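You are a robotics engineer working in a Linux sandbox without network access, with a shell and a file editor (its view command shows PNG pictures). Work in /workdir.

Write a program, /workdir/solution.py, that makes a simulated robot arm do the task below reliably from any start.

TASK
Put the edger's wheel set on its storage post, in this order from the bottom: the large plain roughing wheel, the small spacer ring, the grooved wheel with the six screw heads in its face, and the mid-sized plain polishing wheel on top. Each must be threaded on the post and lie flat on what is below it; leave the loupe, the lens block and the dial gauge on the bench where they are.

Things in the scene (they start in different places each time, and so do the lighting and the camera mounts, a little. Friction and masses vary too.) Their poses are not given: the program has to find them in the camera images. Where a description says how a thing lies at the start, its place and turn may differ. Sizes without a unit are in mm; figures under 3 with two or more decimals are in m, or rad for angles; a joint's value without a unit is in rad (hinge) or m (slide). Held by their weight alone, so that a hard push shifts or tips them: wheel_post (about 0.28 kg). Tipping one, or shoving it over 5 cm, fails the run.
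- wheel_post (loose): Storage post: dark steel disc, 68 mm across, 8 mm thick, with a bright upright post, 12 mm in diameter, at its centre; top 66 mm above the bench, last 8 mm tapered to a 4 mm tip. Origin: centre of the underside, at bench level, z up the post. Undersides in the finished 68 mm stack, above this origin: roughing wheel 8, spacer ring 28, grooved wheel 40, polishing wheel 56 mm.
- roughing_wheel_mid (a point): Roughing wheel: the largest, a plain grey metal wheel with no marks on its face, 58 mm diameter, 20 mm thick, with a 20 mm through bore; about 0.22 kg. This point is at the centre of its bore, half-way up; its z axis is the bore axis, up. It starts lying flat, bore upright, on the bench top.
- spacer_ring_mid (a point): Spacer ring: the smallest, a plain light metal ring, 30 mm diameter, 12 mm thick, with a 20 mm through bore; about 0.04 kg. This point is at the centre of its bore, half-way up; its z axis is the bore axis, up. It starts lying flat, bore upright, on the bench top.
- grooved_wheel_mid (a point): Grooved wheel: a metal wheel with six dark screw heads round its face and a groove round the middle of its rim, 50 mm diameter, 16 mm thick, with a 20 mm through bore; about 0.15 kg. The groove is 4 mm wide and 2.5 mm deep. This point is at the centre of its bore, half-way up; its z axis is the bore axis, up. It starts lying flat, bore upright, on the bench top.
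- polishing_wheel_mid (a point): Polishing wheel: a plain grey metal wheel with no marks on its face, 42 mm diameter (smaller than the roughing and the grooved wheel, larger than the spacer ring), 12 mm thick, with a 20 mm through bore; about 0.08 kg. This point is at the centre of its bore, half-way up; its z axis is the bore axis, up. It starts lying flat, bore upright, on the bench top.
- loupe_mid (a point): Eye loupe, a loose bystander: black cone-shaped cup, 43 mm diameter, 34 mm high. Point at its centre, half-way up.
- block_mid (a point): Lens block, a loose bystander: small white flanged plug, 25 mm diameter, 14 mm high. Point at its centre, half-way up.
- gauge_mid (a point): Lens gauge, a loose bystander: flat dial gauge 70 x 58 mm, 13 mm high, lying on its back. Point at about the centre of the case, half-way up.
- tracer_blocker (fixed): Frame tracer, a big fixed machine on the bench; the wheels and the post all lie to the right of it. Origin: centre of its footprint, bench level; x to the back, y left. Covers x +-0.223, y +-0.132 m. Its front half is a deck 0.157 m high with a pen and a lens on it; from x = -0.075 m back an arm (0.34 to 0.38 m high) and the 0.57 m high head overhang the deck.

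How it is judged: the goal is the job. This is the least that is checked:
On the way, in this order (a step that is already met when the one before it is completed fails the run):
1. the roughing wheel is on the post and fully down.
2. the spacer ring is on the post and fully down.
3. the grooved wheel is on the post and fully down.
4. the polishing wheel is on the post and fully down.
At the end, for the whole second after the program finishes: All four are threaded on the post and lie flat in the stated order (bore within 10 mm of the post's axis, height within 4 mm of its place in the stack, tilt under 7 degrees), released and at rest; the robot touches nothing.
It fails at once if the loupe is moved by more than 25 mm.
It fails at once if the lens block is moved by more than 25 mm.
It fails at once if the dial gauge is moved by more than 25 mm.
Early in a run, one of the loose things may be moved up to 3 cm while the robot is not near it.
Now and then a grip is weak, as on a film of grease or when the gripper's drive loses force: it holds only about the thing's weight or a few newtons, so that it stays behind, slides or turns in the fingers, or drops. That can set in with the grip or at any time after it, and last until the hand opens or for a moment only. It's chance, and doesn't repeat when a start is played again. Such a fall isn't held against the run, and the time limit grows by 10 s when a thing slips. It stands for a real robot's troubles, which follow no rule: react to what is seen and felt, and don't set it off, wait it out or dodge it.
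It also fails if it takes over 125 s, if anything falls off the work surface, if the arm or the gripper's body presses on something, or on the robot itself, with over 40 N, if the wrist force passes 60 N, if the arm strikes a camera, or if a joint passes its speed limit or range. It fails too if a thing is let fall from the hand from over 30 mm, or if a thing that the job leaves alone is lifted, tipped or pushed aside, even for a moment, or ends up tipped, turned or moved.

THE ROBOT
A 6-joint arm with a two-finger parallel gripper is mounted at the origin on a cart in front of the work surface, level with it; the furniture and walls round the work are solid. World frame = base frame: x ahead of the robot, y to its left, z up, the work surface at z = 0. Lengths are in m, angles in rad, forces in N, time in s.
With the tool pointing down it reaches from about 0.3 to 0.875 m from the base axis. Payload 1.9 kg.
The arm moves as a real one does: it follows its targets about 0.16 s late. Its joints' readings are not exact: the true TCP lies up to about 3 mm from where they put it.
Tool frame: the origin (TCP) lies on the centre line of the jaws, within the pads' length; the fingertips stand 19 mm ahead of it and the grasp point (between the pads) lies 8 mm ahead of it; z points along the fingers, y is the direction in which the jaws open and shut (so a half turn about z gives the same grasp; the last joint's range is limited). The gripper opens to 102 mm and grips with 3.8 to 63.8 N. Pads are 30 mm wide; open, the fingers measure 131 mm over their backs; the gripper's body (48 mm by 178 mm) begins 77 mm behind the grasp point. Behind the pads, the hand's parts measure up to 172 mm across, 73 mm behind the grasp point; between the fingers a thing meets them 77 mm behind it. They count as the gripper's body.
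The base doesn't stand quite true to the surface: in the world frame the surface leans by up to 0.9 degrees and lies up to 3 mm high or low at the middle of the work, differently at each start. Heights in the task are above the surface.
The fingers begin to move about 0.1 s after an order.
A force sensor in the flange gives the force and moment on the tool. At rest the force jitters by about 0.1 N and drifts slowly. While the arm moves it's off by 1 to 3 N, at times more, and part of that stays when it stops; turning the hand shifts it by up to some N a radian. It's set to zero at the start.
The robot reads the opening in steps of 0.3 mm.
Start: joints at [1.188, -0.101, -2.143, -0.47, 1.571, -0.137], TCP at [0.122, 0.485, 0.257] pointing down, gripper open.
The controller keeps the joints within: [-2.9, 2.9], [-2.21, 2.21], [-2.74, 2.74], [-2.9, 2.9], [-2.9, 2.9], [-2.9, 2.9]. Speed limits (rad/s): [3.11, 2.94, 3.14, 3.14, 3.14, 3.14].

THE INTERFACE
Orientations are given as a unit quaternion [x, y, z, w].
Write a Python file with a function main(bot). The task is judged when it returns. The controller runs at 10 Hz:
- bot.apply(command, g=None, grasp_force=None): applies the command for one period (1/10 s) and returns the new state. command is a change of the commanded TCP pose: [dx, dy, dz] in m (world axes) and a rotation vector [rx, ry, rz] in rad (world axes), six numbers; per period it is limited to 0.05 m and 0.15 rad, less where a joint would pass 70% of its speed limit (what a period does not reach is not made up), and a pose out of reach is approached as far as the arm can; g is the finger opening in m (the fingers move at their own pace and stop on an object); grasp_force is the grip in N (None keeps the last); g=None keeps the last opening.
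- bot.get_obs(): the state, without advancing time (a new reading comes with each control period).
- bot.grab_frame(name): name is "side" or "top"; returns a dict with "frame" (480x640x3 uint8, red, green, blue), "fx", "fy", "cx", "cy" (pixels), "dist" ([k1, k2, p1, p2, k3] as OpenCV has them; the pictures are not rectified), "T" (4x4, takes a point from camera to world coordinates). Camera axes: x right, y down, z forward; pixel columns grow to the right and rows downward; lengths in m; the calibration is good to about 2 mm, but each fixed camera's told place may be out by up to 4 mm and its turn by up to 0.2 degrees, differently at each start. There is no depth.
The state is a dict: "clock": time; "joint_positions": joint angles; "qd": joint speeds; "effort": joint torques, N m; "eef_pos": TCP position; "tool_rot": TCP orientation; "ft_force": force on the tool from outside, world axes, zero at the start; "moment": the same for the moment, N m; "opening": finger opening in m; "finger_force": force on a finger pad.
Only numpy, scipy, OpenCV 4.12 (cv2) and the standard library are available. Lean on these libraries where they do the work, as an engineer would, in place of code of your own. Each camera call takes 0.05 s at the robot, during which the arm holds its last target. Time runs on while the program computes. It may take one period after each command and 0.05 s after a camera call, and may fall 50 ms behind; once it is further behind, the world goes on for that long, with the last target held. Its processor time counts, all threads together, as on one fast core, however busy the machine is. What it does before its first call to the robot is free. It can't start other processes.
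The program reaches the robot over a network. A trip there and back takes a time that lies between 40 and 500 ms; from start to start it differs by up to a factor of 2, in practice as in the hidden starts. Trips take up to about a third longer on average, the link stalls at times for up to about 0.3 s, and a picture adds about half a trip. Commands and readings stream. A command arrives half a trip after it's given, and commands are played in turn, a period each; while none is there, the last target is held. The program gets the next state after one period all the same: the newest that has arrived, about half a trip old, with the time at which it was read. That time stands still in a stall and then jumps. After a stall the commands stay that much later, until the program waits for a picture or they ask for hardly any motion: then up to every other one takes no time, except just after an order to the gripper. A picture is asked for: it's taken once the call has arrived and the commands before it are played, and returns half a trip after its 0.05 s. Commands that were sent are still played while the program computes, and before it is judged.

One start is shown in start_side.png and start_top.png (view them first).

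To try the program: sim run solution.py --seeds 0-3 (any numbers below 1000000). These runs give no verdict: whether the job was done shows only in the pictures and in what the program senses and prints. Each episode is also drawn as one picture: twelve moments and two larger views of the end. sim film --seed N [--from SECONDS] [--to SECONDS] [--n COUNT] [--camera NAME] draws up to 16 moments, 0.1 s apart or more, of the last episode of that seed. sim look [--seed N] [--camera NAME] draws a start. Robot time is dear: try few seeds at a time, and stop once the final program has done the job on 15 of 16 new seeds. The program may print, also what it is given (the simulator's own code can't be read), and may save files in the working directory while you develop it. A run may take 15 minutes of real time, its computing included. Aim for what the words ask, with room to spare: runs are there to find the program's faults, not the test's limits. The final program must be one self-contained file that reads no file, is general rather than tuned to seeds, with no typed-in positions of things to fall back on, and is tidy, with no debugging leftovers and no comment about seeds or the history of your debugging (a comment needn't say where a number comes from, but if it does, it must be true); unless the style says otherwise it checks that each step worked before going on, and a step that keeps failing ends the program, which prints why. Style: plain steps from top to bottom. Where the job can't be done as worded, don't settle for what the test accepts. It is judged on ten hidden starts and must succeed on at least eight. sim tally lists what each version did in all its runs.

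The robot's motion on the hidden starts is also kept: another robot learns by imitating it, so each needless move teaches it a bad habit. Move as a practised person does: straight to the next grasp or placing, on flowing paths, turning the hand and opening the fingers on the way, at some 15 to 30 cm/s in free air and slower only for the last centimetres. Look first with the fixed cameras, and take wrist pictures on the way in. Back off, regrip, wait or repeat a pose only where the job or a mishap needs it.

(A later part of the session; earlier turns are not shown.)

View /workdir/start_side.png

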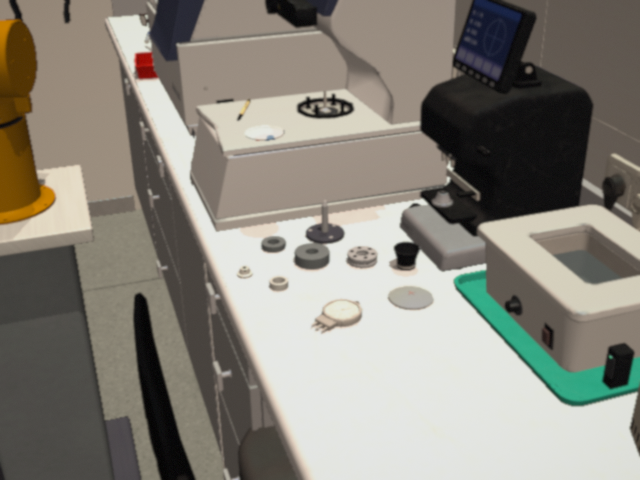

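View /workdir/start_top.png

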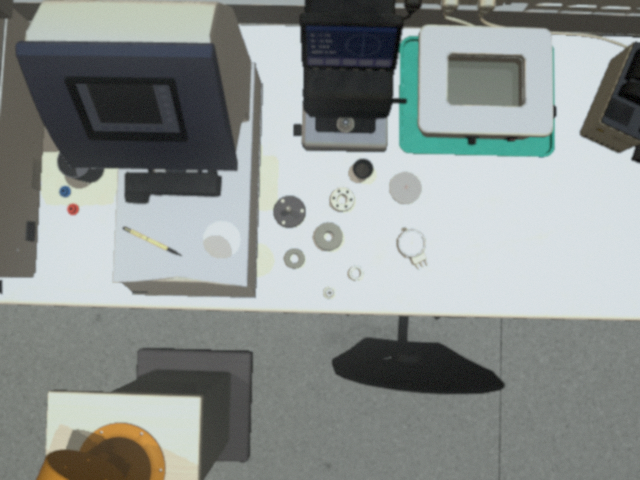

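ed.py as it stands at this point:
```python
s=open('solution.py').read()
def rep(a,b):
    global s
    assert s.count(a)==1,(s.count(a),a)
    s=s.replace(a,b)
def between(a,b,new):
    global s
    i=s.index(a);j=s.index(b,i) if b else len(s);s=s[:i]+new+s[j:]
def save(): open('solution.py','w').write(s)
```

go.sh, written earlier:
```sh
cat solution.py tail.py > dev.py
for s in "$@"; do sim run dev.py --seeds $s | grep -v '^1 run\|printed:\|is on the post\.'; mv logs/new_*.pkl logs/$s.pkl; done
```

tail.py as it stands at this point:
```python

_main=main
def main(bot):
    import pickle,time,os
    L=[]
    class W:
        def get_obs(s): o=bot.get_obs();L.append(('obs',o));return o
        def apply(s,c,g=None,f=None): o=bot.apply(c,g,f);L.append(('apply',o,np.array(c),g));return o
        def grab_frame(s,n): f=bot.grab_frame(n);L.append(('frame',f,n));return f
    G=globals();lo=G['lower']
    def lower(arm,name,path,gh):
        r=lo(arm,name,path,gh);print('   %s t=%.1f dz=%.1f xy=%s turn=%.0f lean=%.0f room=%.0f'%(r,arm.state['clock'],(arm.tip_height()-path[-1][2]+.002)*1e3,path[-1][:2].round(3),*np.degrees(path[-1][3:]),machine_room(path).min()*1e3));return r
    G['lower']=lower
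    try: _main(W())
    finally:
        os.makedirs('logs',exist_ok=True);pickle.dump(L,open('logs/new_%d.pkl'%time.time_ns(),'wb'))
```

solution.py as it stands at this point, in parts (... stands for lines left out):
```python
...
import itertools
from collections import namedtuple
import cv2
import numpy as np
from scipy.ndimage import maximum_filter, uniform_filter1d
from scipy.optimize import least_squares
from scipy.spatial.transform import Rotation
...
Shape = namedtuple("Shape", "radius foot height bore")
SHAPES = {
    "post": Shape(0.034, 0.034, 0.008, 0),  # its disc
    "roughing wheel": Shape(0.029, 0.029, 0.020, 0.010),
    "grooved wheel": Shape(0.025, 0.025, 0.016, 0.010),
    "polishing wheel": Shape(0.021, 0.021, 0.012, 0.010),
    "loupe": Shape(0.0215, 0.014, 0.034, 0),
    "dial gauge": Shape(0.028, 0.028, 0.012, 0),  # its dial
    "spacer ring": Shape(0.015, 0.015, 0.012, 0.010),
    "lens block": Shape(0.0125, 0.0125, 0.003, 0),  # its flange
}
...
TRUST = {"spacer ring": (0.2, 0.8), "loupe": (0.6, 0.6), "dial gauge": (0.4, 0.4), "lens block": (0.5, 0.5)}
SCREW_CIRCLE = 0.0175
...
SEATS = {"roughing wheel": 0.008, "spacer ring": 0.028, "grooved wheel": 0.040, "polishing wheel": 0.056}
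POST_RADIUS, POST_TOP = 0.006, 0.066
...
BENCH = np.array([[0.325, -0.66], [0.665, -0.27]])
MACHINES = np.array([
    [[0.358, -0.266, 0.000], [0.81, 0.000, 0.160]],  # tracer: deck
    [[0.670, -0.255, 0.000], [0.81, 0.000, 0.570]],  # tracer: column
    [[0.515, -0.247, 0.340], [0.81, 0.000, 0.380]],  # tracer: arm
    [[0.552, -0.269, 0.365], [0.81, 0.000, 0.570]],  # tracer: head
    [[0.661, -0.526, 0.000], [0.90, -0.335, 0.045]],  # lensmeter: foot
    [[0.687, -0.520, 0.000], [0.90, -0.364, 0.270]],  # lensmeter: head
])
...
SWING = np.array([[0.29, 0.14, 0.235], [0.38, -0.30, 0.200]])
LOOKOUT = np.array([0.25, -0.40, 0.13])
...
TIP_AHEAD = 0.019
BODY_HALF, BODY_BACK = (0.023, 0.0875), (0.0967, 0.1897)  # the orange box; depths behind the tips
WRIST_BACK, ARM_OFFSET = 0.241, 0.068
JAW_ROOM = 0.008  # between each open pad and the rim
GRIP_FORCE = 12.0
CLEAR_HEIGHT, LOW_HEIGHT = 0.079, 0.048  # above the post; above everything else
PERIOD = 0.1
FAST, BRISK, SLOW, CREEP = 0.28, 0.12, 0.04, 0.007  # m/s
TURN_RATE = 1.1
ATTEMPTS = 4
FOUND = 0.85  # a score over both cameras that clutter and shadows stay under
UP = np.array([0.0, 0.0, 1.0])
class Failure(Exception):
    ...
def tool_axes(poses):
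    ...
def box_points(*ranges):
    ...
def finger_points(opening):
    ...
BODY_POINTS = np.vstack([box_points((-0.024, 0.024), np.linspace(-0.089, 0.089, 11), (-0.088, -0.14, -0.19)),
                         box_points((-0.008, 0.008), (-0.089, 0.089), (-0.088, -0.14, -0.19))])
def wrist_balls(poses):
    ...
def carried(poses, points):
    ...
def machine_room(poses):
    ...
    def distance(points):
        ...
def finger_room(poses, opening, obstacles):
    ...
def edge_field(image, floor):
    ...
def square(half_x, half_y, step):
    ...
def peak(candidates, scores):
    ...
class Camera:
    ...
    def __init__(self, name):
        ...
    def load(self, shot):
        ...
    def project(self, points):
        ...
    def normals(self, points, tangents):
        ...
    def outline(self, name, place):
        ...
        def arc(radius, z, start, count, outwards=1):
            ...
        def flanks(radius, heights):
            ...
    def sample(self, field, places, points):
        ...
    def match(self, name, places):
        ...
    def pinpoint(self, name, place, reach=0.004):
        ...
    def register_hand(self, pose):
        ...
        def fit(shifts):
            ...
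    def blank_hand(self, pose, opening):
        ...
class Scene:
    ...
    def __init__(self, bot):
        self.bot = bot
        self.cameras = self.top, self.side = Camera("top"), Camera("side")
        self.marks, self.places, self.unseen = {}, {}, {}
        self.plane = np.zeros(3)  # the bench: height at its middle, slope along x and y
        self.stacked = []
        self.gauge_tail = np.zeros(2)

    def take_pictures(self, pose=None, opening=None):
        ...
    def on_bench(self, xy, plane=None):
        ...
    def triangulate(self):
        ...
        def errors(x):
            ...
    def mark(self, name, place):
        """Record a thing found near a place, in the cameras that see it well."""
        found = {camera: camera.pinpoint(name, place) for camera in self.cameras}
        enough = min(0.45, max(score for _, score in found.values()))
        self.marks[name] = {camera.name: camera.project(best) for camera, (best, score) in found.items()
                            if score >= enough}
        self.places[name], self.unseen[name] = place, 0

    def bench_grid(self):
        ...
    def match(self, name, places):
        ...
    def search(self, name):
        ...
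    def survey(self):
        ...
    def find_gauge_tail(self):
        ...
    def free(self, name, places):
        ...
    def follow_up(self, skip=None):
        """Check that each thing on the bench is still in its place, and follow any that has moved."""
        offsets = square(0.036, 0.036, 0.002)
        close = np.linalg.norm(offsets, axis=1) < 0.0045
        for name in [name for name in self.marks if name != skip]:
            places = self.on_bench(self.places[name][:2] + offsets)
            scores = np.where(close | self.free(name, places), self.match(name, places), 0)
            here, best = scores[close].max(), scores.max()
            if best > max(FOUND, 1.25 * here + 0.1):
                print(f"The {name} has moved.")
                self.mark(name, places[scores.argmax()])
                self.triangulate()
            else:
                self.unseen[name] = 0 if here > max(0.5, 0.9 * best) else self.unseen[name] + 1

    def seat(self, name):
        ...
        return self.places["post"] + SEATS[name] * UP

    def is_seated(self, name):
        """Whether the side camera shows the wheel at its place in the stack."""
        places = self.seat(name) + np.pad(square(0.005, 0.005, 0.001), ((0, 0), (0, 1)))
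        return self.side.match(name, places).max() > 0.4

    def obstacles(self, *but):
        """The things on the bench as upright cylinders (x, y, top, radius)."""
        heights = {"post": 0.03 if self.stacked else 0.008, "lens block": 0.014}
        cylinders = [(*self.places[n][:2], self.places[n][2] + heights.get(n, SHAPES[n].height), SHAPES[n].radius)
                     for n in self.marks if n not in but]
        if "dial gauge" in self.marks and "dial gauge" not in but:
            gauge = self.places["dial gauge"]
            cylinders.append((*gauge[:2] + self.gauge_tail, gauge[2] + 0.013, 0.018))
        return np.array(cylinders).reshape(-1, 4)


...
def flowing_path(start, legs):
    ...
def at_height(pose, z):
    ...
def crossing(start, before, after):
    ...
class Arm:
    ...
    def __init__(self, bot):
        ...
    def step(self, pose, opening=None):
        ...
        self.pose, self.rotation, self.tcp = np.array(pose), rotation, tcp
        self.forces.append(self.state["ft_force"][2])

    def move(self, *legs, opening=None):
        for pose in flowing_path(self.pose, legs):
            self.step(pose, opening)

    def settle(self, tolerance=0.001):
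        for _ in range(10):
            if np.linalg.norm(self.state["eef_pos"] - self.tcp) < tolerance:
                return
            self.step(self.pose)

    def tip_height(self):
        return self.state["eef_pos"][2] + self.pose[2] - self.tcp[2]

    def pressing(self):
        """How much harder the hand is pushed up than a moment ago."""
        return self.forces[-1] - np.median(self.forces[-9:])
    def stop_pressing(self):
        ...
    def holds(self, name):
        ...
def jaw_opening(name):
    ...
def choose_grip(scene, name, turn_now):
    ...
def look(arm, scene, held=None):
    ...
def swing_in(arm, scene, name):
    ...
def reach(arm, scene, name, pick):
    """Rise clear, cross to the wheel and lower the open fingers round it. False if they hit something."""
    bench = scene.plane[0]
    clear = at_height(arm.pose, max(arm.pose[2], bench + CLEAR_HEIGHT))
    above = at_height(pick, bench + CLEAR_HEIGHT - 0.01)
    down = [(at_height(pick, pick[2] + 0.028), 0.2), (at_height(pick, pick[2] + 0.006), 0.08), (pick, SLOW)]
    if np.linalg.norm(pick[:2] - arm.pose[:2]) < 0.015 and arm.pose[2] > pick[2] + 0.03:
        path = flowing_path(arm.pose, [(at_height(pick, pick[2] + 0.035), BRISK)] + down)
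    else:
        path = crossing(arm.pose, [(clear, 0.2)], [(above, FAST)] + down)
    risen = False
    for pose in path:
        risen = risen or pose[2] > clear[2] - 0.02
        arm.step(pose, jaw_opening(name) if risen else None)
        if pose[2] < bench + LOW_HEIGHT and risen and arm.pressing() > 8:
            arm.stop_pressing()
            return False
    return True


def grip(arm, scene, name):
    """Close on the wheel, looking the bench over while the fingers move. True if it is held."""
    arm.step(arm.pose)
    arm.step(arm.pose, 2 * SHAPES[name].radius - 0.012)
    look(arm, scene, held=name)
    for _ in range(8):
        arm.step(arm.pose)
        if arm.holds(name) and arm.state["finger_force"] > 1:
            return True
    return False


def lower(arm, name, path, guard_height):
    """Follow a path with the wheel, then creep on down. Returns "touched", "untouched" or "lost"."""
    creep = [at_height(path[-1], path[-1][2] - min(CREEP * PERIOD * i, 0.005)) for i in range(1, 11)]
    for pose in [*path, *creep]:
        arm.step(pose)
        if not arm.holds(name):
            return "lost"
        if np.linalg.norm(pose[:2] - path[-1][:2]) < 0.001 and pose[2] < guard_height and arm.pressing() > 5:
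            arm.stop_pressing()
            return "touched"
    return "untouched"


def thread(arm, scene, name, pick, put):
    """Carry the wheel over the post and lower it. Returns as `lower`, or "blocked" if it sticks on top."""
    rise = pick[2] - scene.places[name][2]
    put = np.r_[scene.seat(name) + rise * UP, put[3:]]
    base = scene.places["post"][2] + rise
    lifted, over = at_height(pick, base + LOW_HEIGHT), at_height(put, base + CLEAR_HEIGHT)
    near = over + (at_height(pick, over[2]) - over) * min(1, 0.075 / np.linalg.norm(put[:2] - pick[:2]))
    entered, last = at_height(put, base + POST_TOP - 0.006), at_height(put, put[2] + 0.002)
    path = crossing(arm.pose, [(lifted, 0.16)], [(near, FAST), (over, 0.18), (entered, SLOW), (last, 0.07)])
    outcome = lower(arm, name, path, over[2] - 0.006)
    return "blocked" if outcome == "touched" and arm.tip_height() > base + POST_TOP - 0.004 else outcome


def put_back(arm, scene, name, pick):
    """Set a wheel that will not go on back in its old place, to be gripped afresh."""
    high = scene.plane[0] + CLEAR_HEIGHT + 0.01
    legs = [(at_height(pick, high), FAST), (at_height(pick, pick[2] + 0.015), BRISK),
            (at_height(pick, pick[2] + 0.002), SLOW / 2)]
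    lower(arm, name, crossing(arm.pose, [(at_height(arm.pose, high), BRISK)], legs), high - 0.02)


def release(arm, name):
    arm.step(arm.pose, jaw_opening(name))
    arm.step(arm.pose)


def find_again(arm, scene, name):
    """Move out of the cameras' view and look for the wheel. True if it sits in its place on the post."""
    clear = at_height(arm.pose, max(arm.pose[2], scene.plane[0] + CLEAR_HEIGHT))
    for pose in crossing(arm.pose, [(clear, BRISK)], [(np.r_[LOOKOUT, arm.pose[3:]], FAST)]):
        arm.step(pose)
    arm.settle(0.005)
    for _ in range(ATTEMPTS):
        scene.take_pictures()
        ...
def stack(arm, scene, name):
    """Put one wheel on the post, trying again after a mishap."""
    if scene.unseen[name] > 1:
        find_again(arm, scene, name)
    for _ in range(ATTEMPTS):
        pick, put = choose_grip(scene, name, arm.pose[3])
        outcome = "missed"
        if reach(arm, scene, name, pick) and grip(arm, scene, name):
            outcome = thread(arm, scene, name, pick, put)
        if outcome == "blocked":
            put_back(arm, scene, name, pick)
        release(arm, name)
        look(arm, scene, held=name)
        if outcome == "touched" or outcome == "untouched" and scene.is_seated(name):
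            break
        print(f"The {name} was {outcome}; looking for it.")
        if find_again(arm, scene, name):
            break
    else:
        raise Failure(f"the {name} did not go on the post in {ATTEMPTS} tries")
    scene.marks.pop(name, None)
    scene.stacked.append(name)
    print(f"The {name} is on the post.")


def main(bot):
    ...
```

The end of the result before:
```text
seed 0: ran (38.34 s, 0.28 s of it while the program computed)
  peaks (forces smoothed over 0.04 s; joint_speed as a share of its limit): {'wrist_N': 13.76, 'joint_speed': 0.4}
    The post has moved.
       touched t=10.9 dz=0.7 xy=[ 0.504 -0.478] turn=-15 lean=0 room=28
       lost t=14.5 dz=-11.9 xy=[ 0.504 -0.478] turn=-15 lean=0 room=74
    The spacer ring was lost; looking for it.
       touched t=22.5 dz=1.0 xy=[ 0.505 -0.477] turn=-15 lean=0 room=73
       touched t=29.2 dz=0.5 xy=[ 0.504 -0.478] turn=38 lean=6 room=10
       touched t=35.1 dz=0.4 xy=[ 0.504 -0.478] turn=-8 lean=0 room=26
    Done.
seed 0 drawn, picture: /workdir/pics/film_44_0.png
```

```bash
cd /workdir; cat > tr.py <<'E'
import pickle,sys,numpy as np
np.set_printoptions(precision=1,suppress=True,linewidth=200)
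L=pickle.load(open(f'logs/{sys.argv[1]}.pkl','rb'));a,b=map(float,sys.argv[2:4]);t=0
for e in L:
    if e[0]=='frame':
        if a<=t<=b: print('   frame',e[2])
    elif e[0]=='apply':
        o=e[1];t=o['clock']
        if a<=t<=b: print('%.2f'%t,e[2][:3]*1e3,o['eef_pos']*1e3,o['ft_force'],'%.1f %.1f'%(o['opening']*1e3,o['finger_force']),e[3])
E
python3 tr.py 0 4.5 17
```

View /workdir/pics/film_44_0.png

```text
4.52 [ 6.3 -1.9 -6.2] [ 472.5 -329.6  125.7] [ -2.7 -12.4  -0.8] 74.1 0.0 0.07400000000000001
4.62 [ 1.7 -0.5 -1.6] [ 485.5 -333.3  111.6] [ -3.3 -12.6  -0.6] 74.1 0.0 0.07400000000000001
4.72 [0. 0. 0.] [ 494.2 -335.9  102.5] [ -2.5 -12.5  -0.1] 74.1 0.0 None
4.82 [0. 0. 0.] [ 499.  -337.3   98.7] [ -2.8 -12.4  -0.9] 74.1 0.0 None
4.91 [0. 0. 0.] [ 501.2 -338.    98.8] [ -2.7 -12.2  -0.7] 74.1 0.0 None
5.02 [0. 0. 0.] [ 502.3 -338.3   99.6] [ -3.5 -12.3  -0.7] 74.1 0.0 None
5.12 [0. 0. 0.] [ 502.6 -338.2   99.4] [ -3.5 -12.3  -0.5] 74.1 0.0 None
5.21 [0. 0. 0.] [ 502.7 -338.    98.8] [ -3.6 -12.8  -0.3] 74.1 0.0 None
5.32 [0. 0. 0.] [ 502.7 -337.8   98.3] [ -3.3 -12.6  -0.4] 74.1 0.0 None
   frame top
   frame side
5.84 [-0.2 -0.1 -1.7] [ 502.8 -337.7   97.9] [ -2.9 -12.7  -0.1] 74.1 0.0 0.07400000000000001
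5.93 [-0.7 -0.3 -4.5] [ 502.8 -337.8   97.9] [ -3.  -12.3  -0.2] 74.1 0.0 0.07400000000000001
6.04 [-1.1 -0.5 -7.4] [ 503.2 -338.1   97.1] [ -3.  -12.3   0.2] 74.1 0.0 0.07400000000000001
6.13 [ -1.2  -0.5 -10.5] [ 503.4 -338.3   94.5] [ -3.2 -12.5  -0. ] 74.1 0.0 0.07400000000000001
6.24 [ -1.   -0.5 -11.3] [ 502.4 -338.2   87.3] [ -3.3 -12.3   0. ] 74.1 0.0 0.07400000000000001
6.33 [ -0.6  -0.3 -10.4] [ 500.9 -338.7   78.5] [ -2.8 -12.4   0.7] 74.1 0.0 0.07400000000000001
6.44 [-0.2 -0.1 -8.9] [ 499.2 -339.2   66.1] [ -3.  -12.   -0.5] 74.1 0.0 0.07400000000000001
6.53 [ 0.   0.  -6.4] [ 498.1 -339.5   56.1] [ -3.3 -13.1  -0.1] 74.1 0.0 0.07400000000000001
6.63 [ 0.   0.  -4.5] [ 497.5 -339.5   46.5] [ -3. -12.   0.] 74.1 0.0 0.07400000000000001
6.74 [ 0.   0.  -2.6] [ 497.  -339.2   38.3] [ -3.3 -12.   -0.1] 74.1 0.0 0.07400000000000001
6.84 [ 0.  0. -1.] [ 497.2 -339.4   33.6] [ -3.  -12.2  -0.6] 74.1 0.0 0.07400000000000001
6.93 [ 0.   0.  -0.2] [ 497.5 -339.7   31.1] [ -2.8 -11.8   0.6] 74.1 0.0 0.07400000000000001
7.03 [0. 0. 0.] [ 497.7 -339.9   29.6] [ -2.8 -12.8  -0.3] 74.1 0.0 None
7.14 [0. 0. 0.] [ 497.9 -340.    29.2] [ -3.2 -12.    0.3] 74.1 0.0 0.046
   frame top
   frame side
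7.58 [0. 0. 0.] [ 498.1 -340.2   29.1] [ -3.8 -10.8   4. ] 56.6 12.0 None
7.69 [0.  0.  2.3] [ 498.1 -340.2   29.1] [ -3.9 -10.3   4.9] 56.6 12.0 None
7.78 [0.  0.  6.1] [ 498.1 -340.2   29.1] [ -3.9 -10.7   3.9] 56.6 12.0 None
7.89 [ 0.  -0.1  9.9] [ 497.6 -339.7   29.6] [ -2.2 -11.8  -2.9] 56.6 12.0 None
7.99 [ 0.2 -4.  13.1] [ 497.4 -339.6   34. ] [ -3.3 -12.8  -3.4] 56.6 12.0 None
8.09 [  0.5 -10.   14.5] [ 497.5 -340.    42.2] [ -2.7 -11.2  -3.1] 56.6 12.0 None
8.19 [  0.7 -15.6  13. ] [ 497.4 -342.3   53.8] [ -2.9 -11.1  -3.1] 56.6 12.0 None
8.29 [  0.9 -20.    9.4] [ 498.3 -349.8   68. ] [ -2.3 -11.6  -2.9] 56.6 12.0 None
8.38 [  1.  -21.5   6. ] [ 499.4 -361.7   81.1] [ -3.7 -11.1  -1.8] 56.6 12.0 None
8.48 [  0.9 -19.8   3.1] [ 500.5 -379.2   93. ] [ -2.7 -12.   -1.5] 56.6 12.0 None
8.58 [  0.8 -17.7   0.3] [ 501.4 -399.6  101.7] [ -2.6 -11.9  -3.3] 56.6 12.0 None
8.68 [  0.6 -13.8  -0.9] [ 502.1 -420.   106.6] [ -2.8 -12.6  -3.1] 56.6 12.0 None
8.78 [ 0.4 -9.5 -1.9] [ 502.5 -437.2  108.1] [ -1.1 -12.4  -2.3] 56.6 12.0 None
8.89 [ 0.2 -5.2 -2.8] [ 502.9 -455.4  107.5] [ -3.2 -12.7  -2.5] 56.6 12.0 None
8.99 [ 0.  -1.1 -3.8] [ 503.2 -466.9  105.7] [ -3.  -13.   -1.3] 56.6 12.0 None
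9.08 [ 0.   0.  -4.2] [ 503.6 -473.5  103.1] [ -3.8 -13.1  -1.9] 56.6 12.0 None
9.19 [ 0.   0.  -4.9] [ 503.5 -476.4   98.4] [ -2.7 -13.2  -1.9] 56.6 12.0 None
9.29 [ 0.   0.  -5.6] [ 503.9 -477.1   94.4] [ -2.  -12.4  -2.1] 56.6 12.0 None
9.39 [ 0.   0.  -6.3] [ 504.2 -477.5   90.1] [ -3.1 -11.9  -2.2] 56.6 12.0 None
9.45 [ 0.   0.  -6.9] [ 504.4 -477.7   87.3] [ -3.  -12.3  -2. ] 56.6 12.0 None
9.58 [ 0.  0. -7.] [ 504.6 -478.1   79.7] [ -3.  -12.3  -1.7] 56.6 12.0 None
9.68 [ 0.  0. -7.] [ 504.5 -478.4   73.1] [ -2.4 -13.1  -1.9] 56.6 12.0 None
9.79 [ 0.   0.  -6.7] [ 504.4 -478.5   65.4] [ -3.1 -12.2  -2.1] 56.6 12.0 None
9.88 [ 0.   0.  -5.2] [ 504.2 -478.3   58.8] [ -3.1 -12.9  -2.2] 56.6 12.0 None
9.97 [ 0.   0.  -3.5] [ 504.  -478.1   52.3] [ -3.7 -12.7  -2.1] 56.6 12.0 None
10.08 [ 0.   0.  -1.8] [ 503.7 -477.7   45.4] [ -2.4 -11.2  -2.4] 56.6 12.0 None
10.18 [ 0.   0.  -0.3] [ 503.5 -477.5   40.8] [ -2.4 -12.   -2.7] 56.6 12.0 None
10.28 [ 0.   0.  -0.7] [ 503.7 -477.7   38.4] [ -2.3 -12.8  -2.6] 56.6 12.0 None
10.39 [ 0.   0.  -0.7] [ 504.  -478.    37.7] [ -2.7 -12.3  -2.6] 56.6 12.0 None
10.49 [ 0.   0.  -0.7] [ 504.2 -478.3   37.5] [ -2.7 -12.3  -2.3] 56.6 12.0 None
10.58 [ 0.   0.  -0.7] [ 504.2 -478.3   36.9] [ -2.7 -12.2  -2. ] 56.6 12.0 None
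10.69 [ 0.   0.  -0.7] [ 504.2 -478.3   36. ] [ -3.  -11.6   1.3] 56.6 12.0 None
10.78 [ 0.   0.  -0.7] [ 504.6 -478.8   36. ] [ -3.9 -11.5   4.4] 56.6 12.0 None
10.88 [0.  0.  3.4] [ 504.9 -479.1   36. ] [ -4.7 -10.3   8.9] 56.6 12.0 None
10.99 [0. 0. 0.] [ 505.2 -479.5   36. ] [ -4.8 -10.    8.5] 56.6 12.0 0.07400000000000001
11.08 [0. 0. 0.] [ 505.  -479.2   36.1] [ -2.6 -12.6  -1.4] 56.6 12.0 None
   frame top
   frame side
11.55 [0.  0.  2.9] [ 504.2 -478.3   36.6] [ -3.  -12.1  -0.6] 74.1 0.0 None
11.66 [0.  0.  7.6] [ 504.  -478.2   36.7] [ -3.2 -12.5  -0.5] 74.1 0.0 None
11.75 [ 0.   0.  12.4] [ 503.8 -477.9   38.1] [ -2.6 -13.1  -1. ] 74.1 0.0 None
11.85 [-2.4  1.7 14.9] [ 503.7 -477.7   43.4] [ -2.9 -12.9  -1.2] 74.1 0.0 None
11.95 [-7.9  5.5 12.5] [ 503.7 -477.8   54. ] [ -1.  -12.9  -1.7] 74.1 0.0 0.046
12.04 [-13.3   9.3   7.3] [ 502.6 -477.2   67. ] [ -2.6 -12.6  -1. ] 74.1 0.0 0.046
12.14 [-18.8  13.1   2.1] [ 497.8 -473.9   81. ] [ -1.4 -13.2  -0.8] 55.8 0.0 0.046
12.26 [-22.8  15.8  -1.6] [ 485.3 -465.1   92.3] [ -2.5 -11.5  -0.2] 46.9 0.0 0.046
12.35 [-22.5  15.6  -2.2] [ 470.3 -454.8   96.4] [ -1.5 -12.1   0.2] 46.0 0.0 0.046
12.46 [-18.   12.5  -5.7] [ 448.  -439.4   96.7] [ -3.2 -12.1   0.5] 46.0 0.0 0.046
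12.56 [-12.5   8.7  -9.6] [ 426.1 -424.3   94.9] [ -3.  -10.9  -0.3] 46.0 0.0 0.046
12.65 [ -7.1   4.9 -11.2] [ 408.6 -412.3   91.5] [ -2.4 -11.8   0.6] 46.0 0.0 0.046
12.75 [ -1.7   1.2 -12.6] [ 393.9 -402.2   84.3] [ -4.  -12.1   1.4] 46.0 0.0 0.046
12.85 [  0.    0.  -10.8] [ 384.3 -395.6   74.4] [ -3.7 -12.1   0.7] 46.0 0.0 0.046
12.96 [ 0.   0.  -7.2] [ 379.5 -392.2   61.6] [ -2.5 -12.7   0.9] 46.0 0.0 0.046
13.05 [ 0.   0.  -4.9] [ 378.  -390.9   50.4] [ -2.3 -12.6   0.1] 46.0 0.0 0.046
13.15 [ 0.  0. -3.] [ 377.3 -390.1   40.5] [ -1.9 -12.5  -0.4] 46.0 0.0 0.046
13.26 [ 0.   0.  -1.3] [ 376.8 -389.4   33. ] [ -3.2 -12.5  -0.7] 46.0 0.0 0.046
13.35 [ 0.   0.  -0.3] [ 376.9 -389.6   29.5] [ -3.2 -12.5   0.4] 46.0 0.0 0.046
13.46 [0. 0. 0.] [ 377.2 -389.9   27.4] [ -3.8 -11.7   0.2] 46.0 0.0 None
13.56 [0. 0. 0.] [ 377.3 -390.    26.7] [ -3.7 -11.9   0.3] 46.0 0.0 0.018
   frame top
   frame side
14.02 [0. 0. 0.] [ 377.4 -390.2   26.2] [ -3.1 -11.9   0.7] 30.6 2.3 None
14.10 [-0.   0.   2.3] [ 377.4 -390.1   26. ] [ -3.4 -11.7   0.8] 30.6 2.1 None
14.21 [0.  0.  6.1] [ 377.4 -390.1   26. ] [ -3.2 -11.8   0.3] 30.6 2.1 None
14.31 [ 0.1 -0.1  9.9] [ 377.2 -389.8   26.9] [ -3.3 -11.8  -0.5] 30.6 2.1 None
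14.41 [ 3.5 -2.4 12.8] [ 377.1 -389.7   31.6] [ -2.1 -12.8  -1.1] 28.6 2.0 None
14.51 [ 8.6 -6.  13.7] [ 377.4 -390.2   40.4] [ -2.7 -12.3   0.5] 19.4 0.0 None
14.62 [0. 0. 0.] [ 379.4 -392.    52.3] [ -3.5 -12.3  -1.2] 18.0 0.0 0.046
14.70 [0. 0. 0.] [ 384.4 -396.1   63.5] [ -2.8 -12.4  -0.5] 18.0 0.0 None
   frame top
   frame side
15.18 [-0.  -0.   1.7] [ 389.1 -398.1   70. ] [ -3.2 -12.4   0.2] 46.0 0.0 None
15.27 [0.  0.  4.6] [ 389.1 -398.    70. ] [ -3.  -12.6  -0. ] 46.0 0.0 None
15.38 [-1.6 -0.   7.3] [ 388.9 -397.8   70.7] [ -2.8 -13.   -0.8] 46.0 0.0 None
15.47 [-7.6 -0.1  9.5] [ 388.9 -397.7   74.4] [ -3.3 -12.6  -1.1] 46.0 0.0 None
15.57 [-13.9  -0.2  10.7] [ 388.7 -398.    81. ] [ -1.3 -12.9  -0.9] 46.0 0.0 None
15.67 [-20.2  -0.2  10. ] [ 383.9 -398.    90. ] [ -0.8 -12.1  -1.5] 46.0 0.0 None
15.77 [-25.6  -0.3   9.5] [ 373.  -398.3  100.2] [ -1.7 -12.3  -0.9] 46.0 0.0 None
15.87 [-25.8  -0.3   9.2] [ 356.  -398.8  110.7] [ -1.  -11.1  -0.8] 46.0 0.0 None
15.97 [-20.6  -0.2   7.4] [ 331.3 -399.3  121.5] [ -2.  -11.4  -0.9] 46.0 0.0 None
16.07 [-14.3  -0.2   5.1] [ 308.4 -399.9  130.4] [ -1.9 -12.6  -0.1] 46.0 0.0 None
16.17 [-8.  -0.1  2.9] [ 286.  -400.7  139.1] [ -2.7 -12.5  -0.3] 46.0 0.0 None
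16.27 [-1.9 -0.   0.7] [ 267.9 -401.2  146. ] [ -2.5 -12.5  -0.4] 46.0 0.0 None
16.37 [0. 0. 0.] [ 258.2 -401.2  149.3] [ -3.5 -13.2  -0. ] 46.0 0.0 None
16.40 [0. 0. 0.] [ 255.8 -401.1  149.9] [ -3.7 -12.9  -0.3] 46.0 0.0 None
16.57 [0. 0. 0.] [ 251.2 -400.   149.2] [ -1.9 -11.9  -0.5] 46.0 0.0 None
   frame top
   frame side
```

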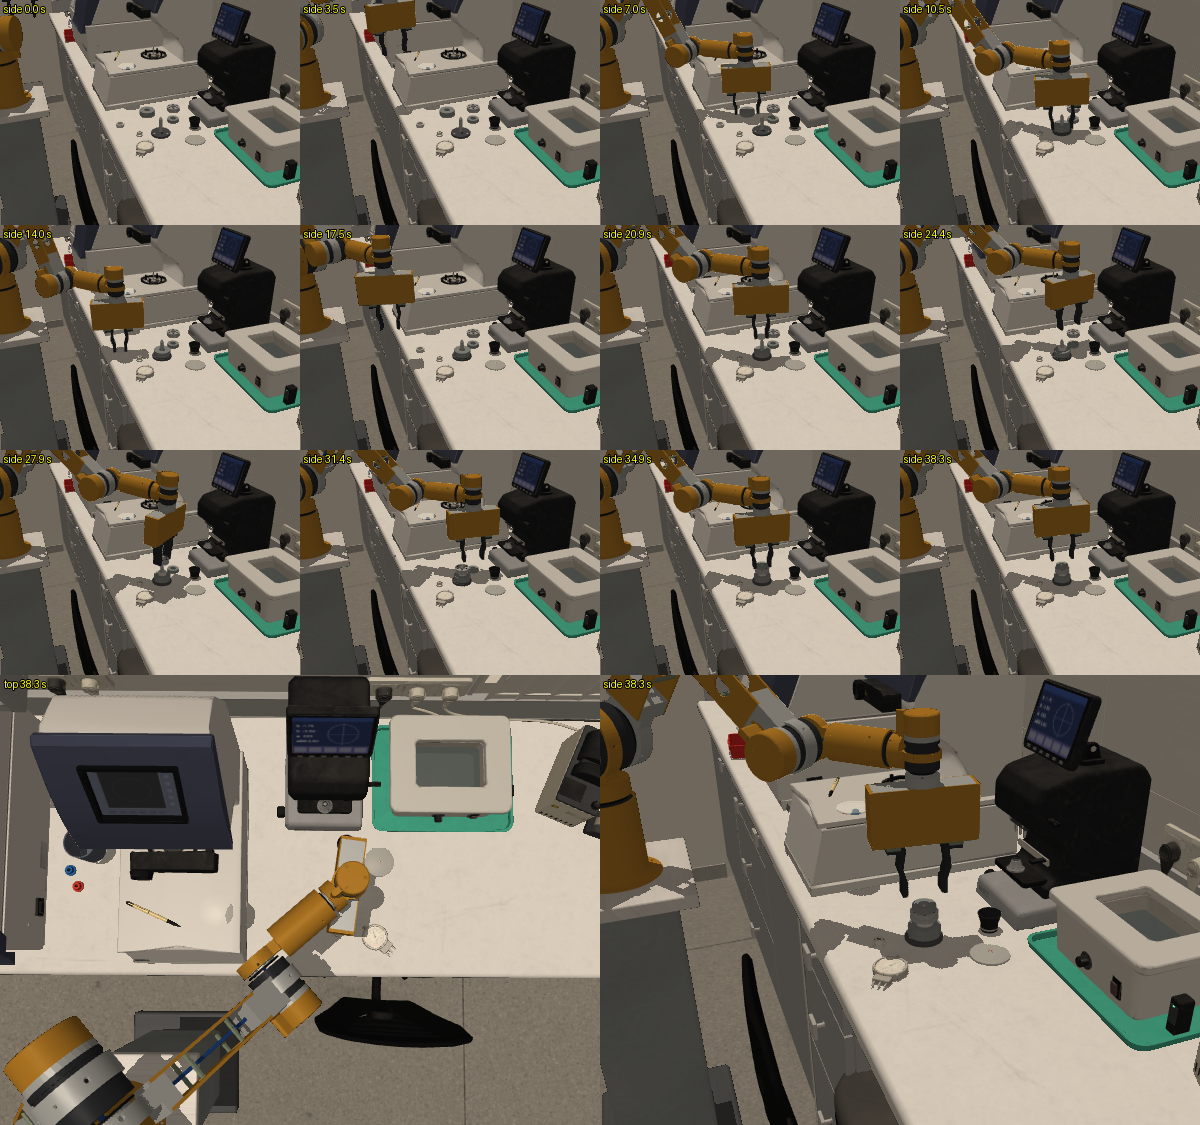

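```bash
cd /workdir; python3 - <<'E'
from ed import *
rep("self.marks, self.places, self.unseen = {}, {}, {}","self.marks, self.places = {}, {}\n        self.clarity, self.unseen = {}, {}  # the score when it was marked; looks since it was last seen")
rep("        self.places[name], self.unseen[name] = place, 0\n","        self.places[name], self.unseen[name] = place, 0\n        self.clarity[name] = sum(score for _, score in found.values())\n")
rep("< 0.0045","< 0.003")
between("            if best > max(FOUND","    def seat(",'''            moved = best > max(FOUND, 1.25 * here + 0.1)
            if moved:
                print(f"The {name} has moved.")
            if moved or here > self.clarity[name] + 0.3:
                self.mark(name, places[scores.argmax()])
                self.triangulate()
            else:
                self.unseen[name] = 0 if here > max(0.5, 0.85 * best) else self.unseen[name] + 1

''')
rep("tolerance=0.001","tolerance=0.002")
rep('''    clear = at_height(arm.pose, max(arm.pose[2], bench + CLEAR_HEIGHT))
    above = at_height(pick, bench + CLEAR_HEIGHT - 0.01)
''','''    clear = at_height(arm.pose, max(arm.pose[2], bench + CLEAR_HEIGHT + 0.004))
    above = at_height(pick, bench + CLEAR_HEIGHT)
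''')
between("def grip(arm","def lower(",'''def grip(arm, scene, name):
    """Close on the wheel, looking the bench over while the fingers move. True if it is held."""
    closed = 2 * SHAPES[name].radius - 0.012
    arm.step(arm.pose)
    arm.step(arm.pose, closed)
    look(arm, scene, held=name)
    for attempt in range(ATTEMPTS):
        if attempt:
            print(f"The grip on the {name} is weak; gripping again.")
            arm.work_fingers(jaw_opening(name))
        arm.work_fingers(closed)
        if not arm.holds(name):
            return False
        if arm.state["finger_force"] > GRIP_FORCE / 2:
            return True
    return False


''')
rep('''    def tip_height(self):''','''    def work_fingers(self, opening):
        """Order an opening, and stay until the fingers have reached it or closed on something."""
        closing = opening < self.state["opening"]
        for _ in range(10):
            before = self.state["finger_force"]
            self.step(self.pose, opening)
            force = self.state["finger_force"]
            if abs(self.state["opening"] - opening) < 0.003 or closing and (force > GRIP_FORCE / 2 or min(before, force) > 0.2):
                return

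    def tip_height(self):''')
between("def thread(","def put_back",'''def thread(arm, scene, name, pick, put):
    """Carry the wheel over the post and lower it. Returns "seated" if it is felt to land at its place,
    "threaded" if it is on the post but not felt there, else "blocked" or "lost"."""
    rise = pick[2] - scene.places[name][2]
    put = np.r_[scene.seat(name) + rise * UP, put[3:]]
    base = scene.places["post"][2] + rise
    lifted, over = at_height(pick, base + LOW_HEIGHT), at_height(put, base + CLEAR_HEIGHT)
    near = over + (at_height(pick, over[2]) - over) * min(1, 0.075 / np.linalg.norm(put[:2] - pick[:2]))
    entered, last = at_height(put, base + POST_TOP - 0.006), at_height(put, put[2] + 0.002)
    path = crossing(arm.pose, [(lifted, 0.16)], [(near, FAST), (over, 0.18), (entered, SLOW), (last, 0.07)])
    outcome = lower(arm, name, path, over[2] - 0.006)

    too_high = min(base + POST_TOP - 0.004, put[2] + 0.018)
    if outcome == "touched" and arm.tip_height() > too_high:  # it may only have brushed the taper
        outcome = lower(arm, name, flowing_path(arm.pose, [(last, SLOW / 2)]), over[2])
    if outcome == "lost":
        return "lost"
    if arm.tip_height() > too_high:
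        return "blocked"
    return "seated" if outcome == "touched" and abs(arm.tip_height() - put[2]) < 0.003 else "threaded"


''')
rep('''        release(arm, name)
        look(arm, scene, held=name)
        if outcome == "touched" or outcome == "untouched" and scene.is_seated(name):
            break
        print(f"The {name} was {outcome}; looking for it.")
        if find_again(arm, scene, name):
            break
''','''        release(arm, name)
        look(arm, scene, held=name)
        if outcome == "seated" or scene.is_seated(name):
            break
        print(f"The {name} is not seen in its place ({outcome}); looking for it.")
        if not scene.is_still_there(name) and find_again(arm, scene, name):
            break
''')
rep('''    arm.step(arm.pose, jaw_opening(name))
    arm.step(arm.pose)
''','''    arm.step(arm.pose, jaw_opening(name))
    arm.step(arm.pose)
    arm.settle()
''')
rep('''    def obstacles(''','''    def is_still_there(self, name):
        """Whether the side camera shows the wheel lying where it lay. If so, it is marked afresh."""
        place, score = self.side.pinpoint(name, self.places[name])
        if score < 0.7 or np.linalg.norm(place - self.places[name]) > 0.004:
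            return False
        self.mark(name, place)
        self.triangulate()
        return True

    def obstacles(''')
save()
E
cat >> tail.py <<'E'
_look=look
def look(arm,scene,held=None):
    _look(arm,scene,held)
    if held and arm.pose[2]>0.012 and np.linalg.norm(arm.pose[:2]-scene.places['post'][:2])<.01:
        p=scene.seat(held)+np.pad(square(.005,.005,.001),((0,0),(0,1)));m=scene.side.match(held,p)
        print('      seat score %.2f'%m.max(),((p[m.argmax()]-scene.seat(held))*1e3).round()[:2],'unseen',[scene.unseen[n] for n in scene.marks],[len(c.hand_shifts) for c in scene.cameras])
E
bash go.sh 2 11 4
```

```text
seed 2: ran (31.22 s, 0.47 s of it while the program computed)
  peaks (forces smoothed over 0.04 s; joint_speed as a share of its limit): {'wrist_N': 10.32, 'joint_speed': 0.3}
    The spacer ring has moved.
       touched t=11.0 dz=0.7 xy=[ 0.606 -0.329] turn=-38 lean=12 room=5
          seat score 0.46 [2. 0.] unseen [0, 0, 0, 0, 0, 0, 0, 0] [3, 3]
       touched t=16.6 dz=0.6 xy=[ 0.605 -0.33 ] turn=-37 lean=12 room=5
          seat score 0.37 [ 2. -3.] unseen [0, 0, 0, 0, 0, 0, 0] [5, 5]
       touched t=22.4 dz=0.5 xy=[ 0.606 -0.33 ] turn=-38 lean=12 room=5
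          seat score 0.84 [2. 1.] unseen [0, 0, 0, 0, 0, 0] [7, 7]
       touched t=28.3 dz=0.8 xy=[ 0.606 -0.329] turn=-38 lean=12 room=5
          seat score 0.74 [2. 1.] unseen [0, 0, 0, 0, 0] [9, 9]
    Done.
seed 2 drawn, picture: /workdir/pics/film_45_2.png
seed 11: ran (31.97 s, 0.39 s of it while the program computed)
  peaks (forces smoothed over 0.04 s; joint_speed as a share of its limit): {'wrist_N': 12.47, 'joint_speed': 0.32}
    The roughing wheel has moved.
       touched t=10.6 dz=1.8 xy=[ 0.573 -0.354] turn=-15 lean=0 room=23
       touched t=16.8 dz=1.9 xy=[ 0.572 -0.354] turn=-15 lean=0 room=24
          seat score 0.28 [2. 1.] unseen [0, 0, 0, 0, 0, 0, 0] [5, 5]
       touched t=23.2 dz=2.1 xy=[ 0.572 -0.354] turn=-15 lean=0 room=23
          seat score 0.80 [1. 2.] unseen [0, 0, 0, 0, 0, 0] [7, 7]
       touched t=29.1 dz=1.8 xy=[ 0.572 -0.354] turn=-15 lean=0 room=20
          seat score 0.81 [2. 1.] unseen [0, 0, 0, 0, 0] [9, 9]
    Done.
seed 11 drawn, picture: /workdir/pics/film_46_11.png
seed 4: ran (32.68 s, 1.37 s of it while the program computed)
  peaks (forces smoothed over 0.04 s; joint_speed as a share of its limit): {'wrist_N': 12.78, 'joint_speed': 0.29}
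    The roughing wheel has moved.
       touched t=12.3 dz=-0.3 xy=[ 0.59  -0.344] turn=22 lean=6 room=12
          seat score 0.16 [ 0. -5.] unseen [0, 0, 0, 0, 0, 0, 0, 0] [3, 3]
       touched t=18.2 dz=0.6 xy=[ 0.59  -0.343] turn=22 lean=6 room=13
          seat score 0.04 [ 0. -4.] unseen [0, 0, 0, 0, 0, 0, 0] [5, 5]
       touched t=24.5 dz=0.7 xy=[ 0.59  -0.343] turn=22 lean=6 room=12
          seat score 0.35 [1. 1.] unseen [0, 0, 0, 0, 0, 0] [7, 7]
       touched t=29.8 dz=0.2 xy=[ 0.59  -0.343] turn=22 lean=6 room=7
          seat score 0.23 [ 4. -1.] unseen [0, 0, 0, 0, 0] [9, 9]
    Done.
seed 4 drawn, picture: /workdir/pics/film_47_4.png
```

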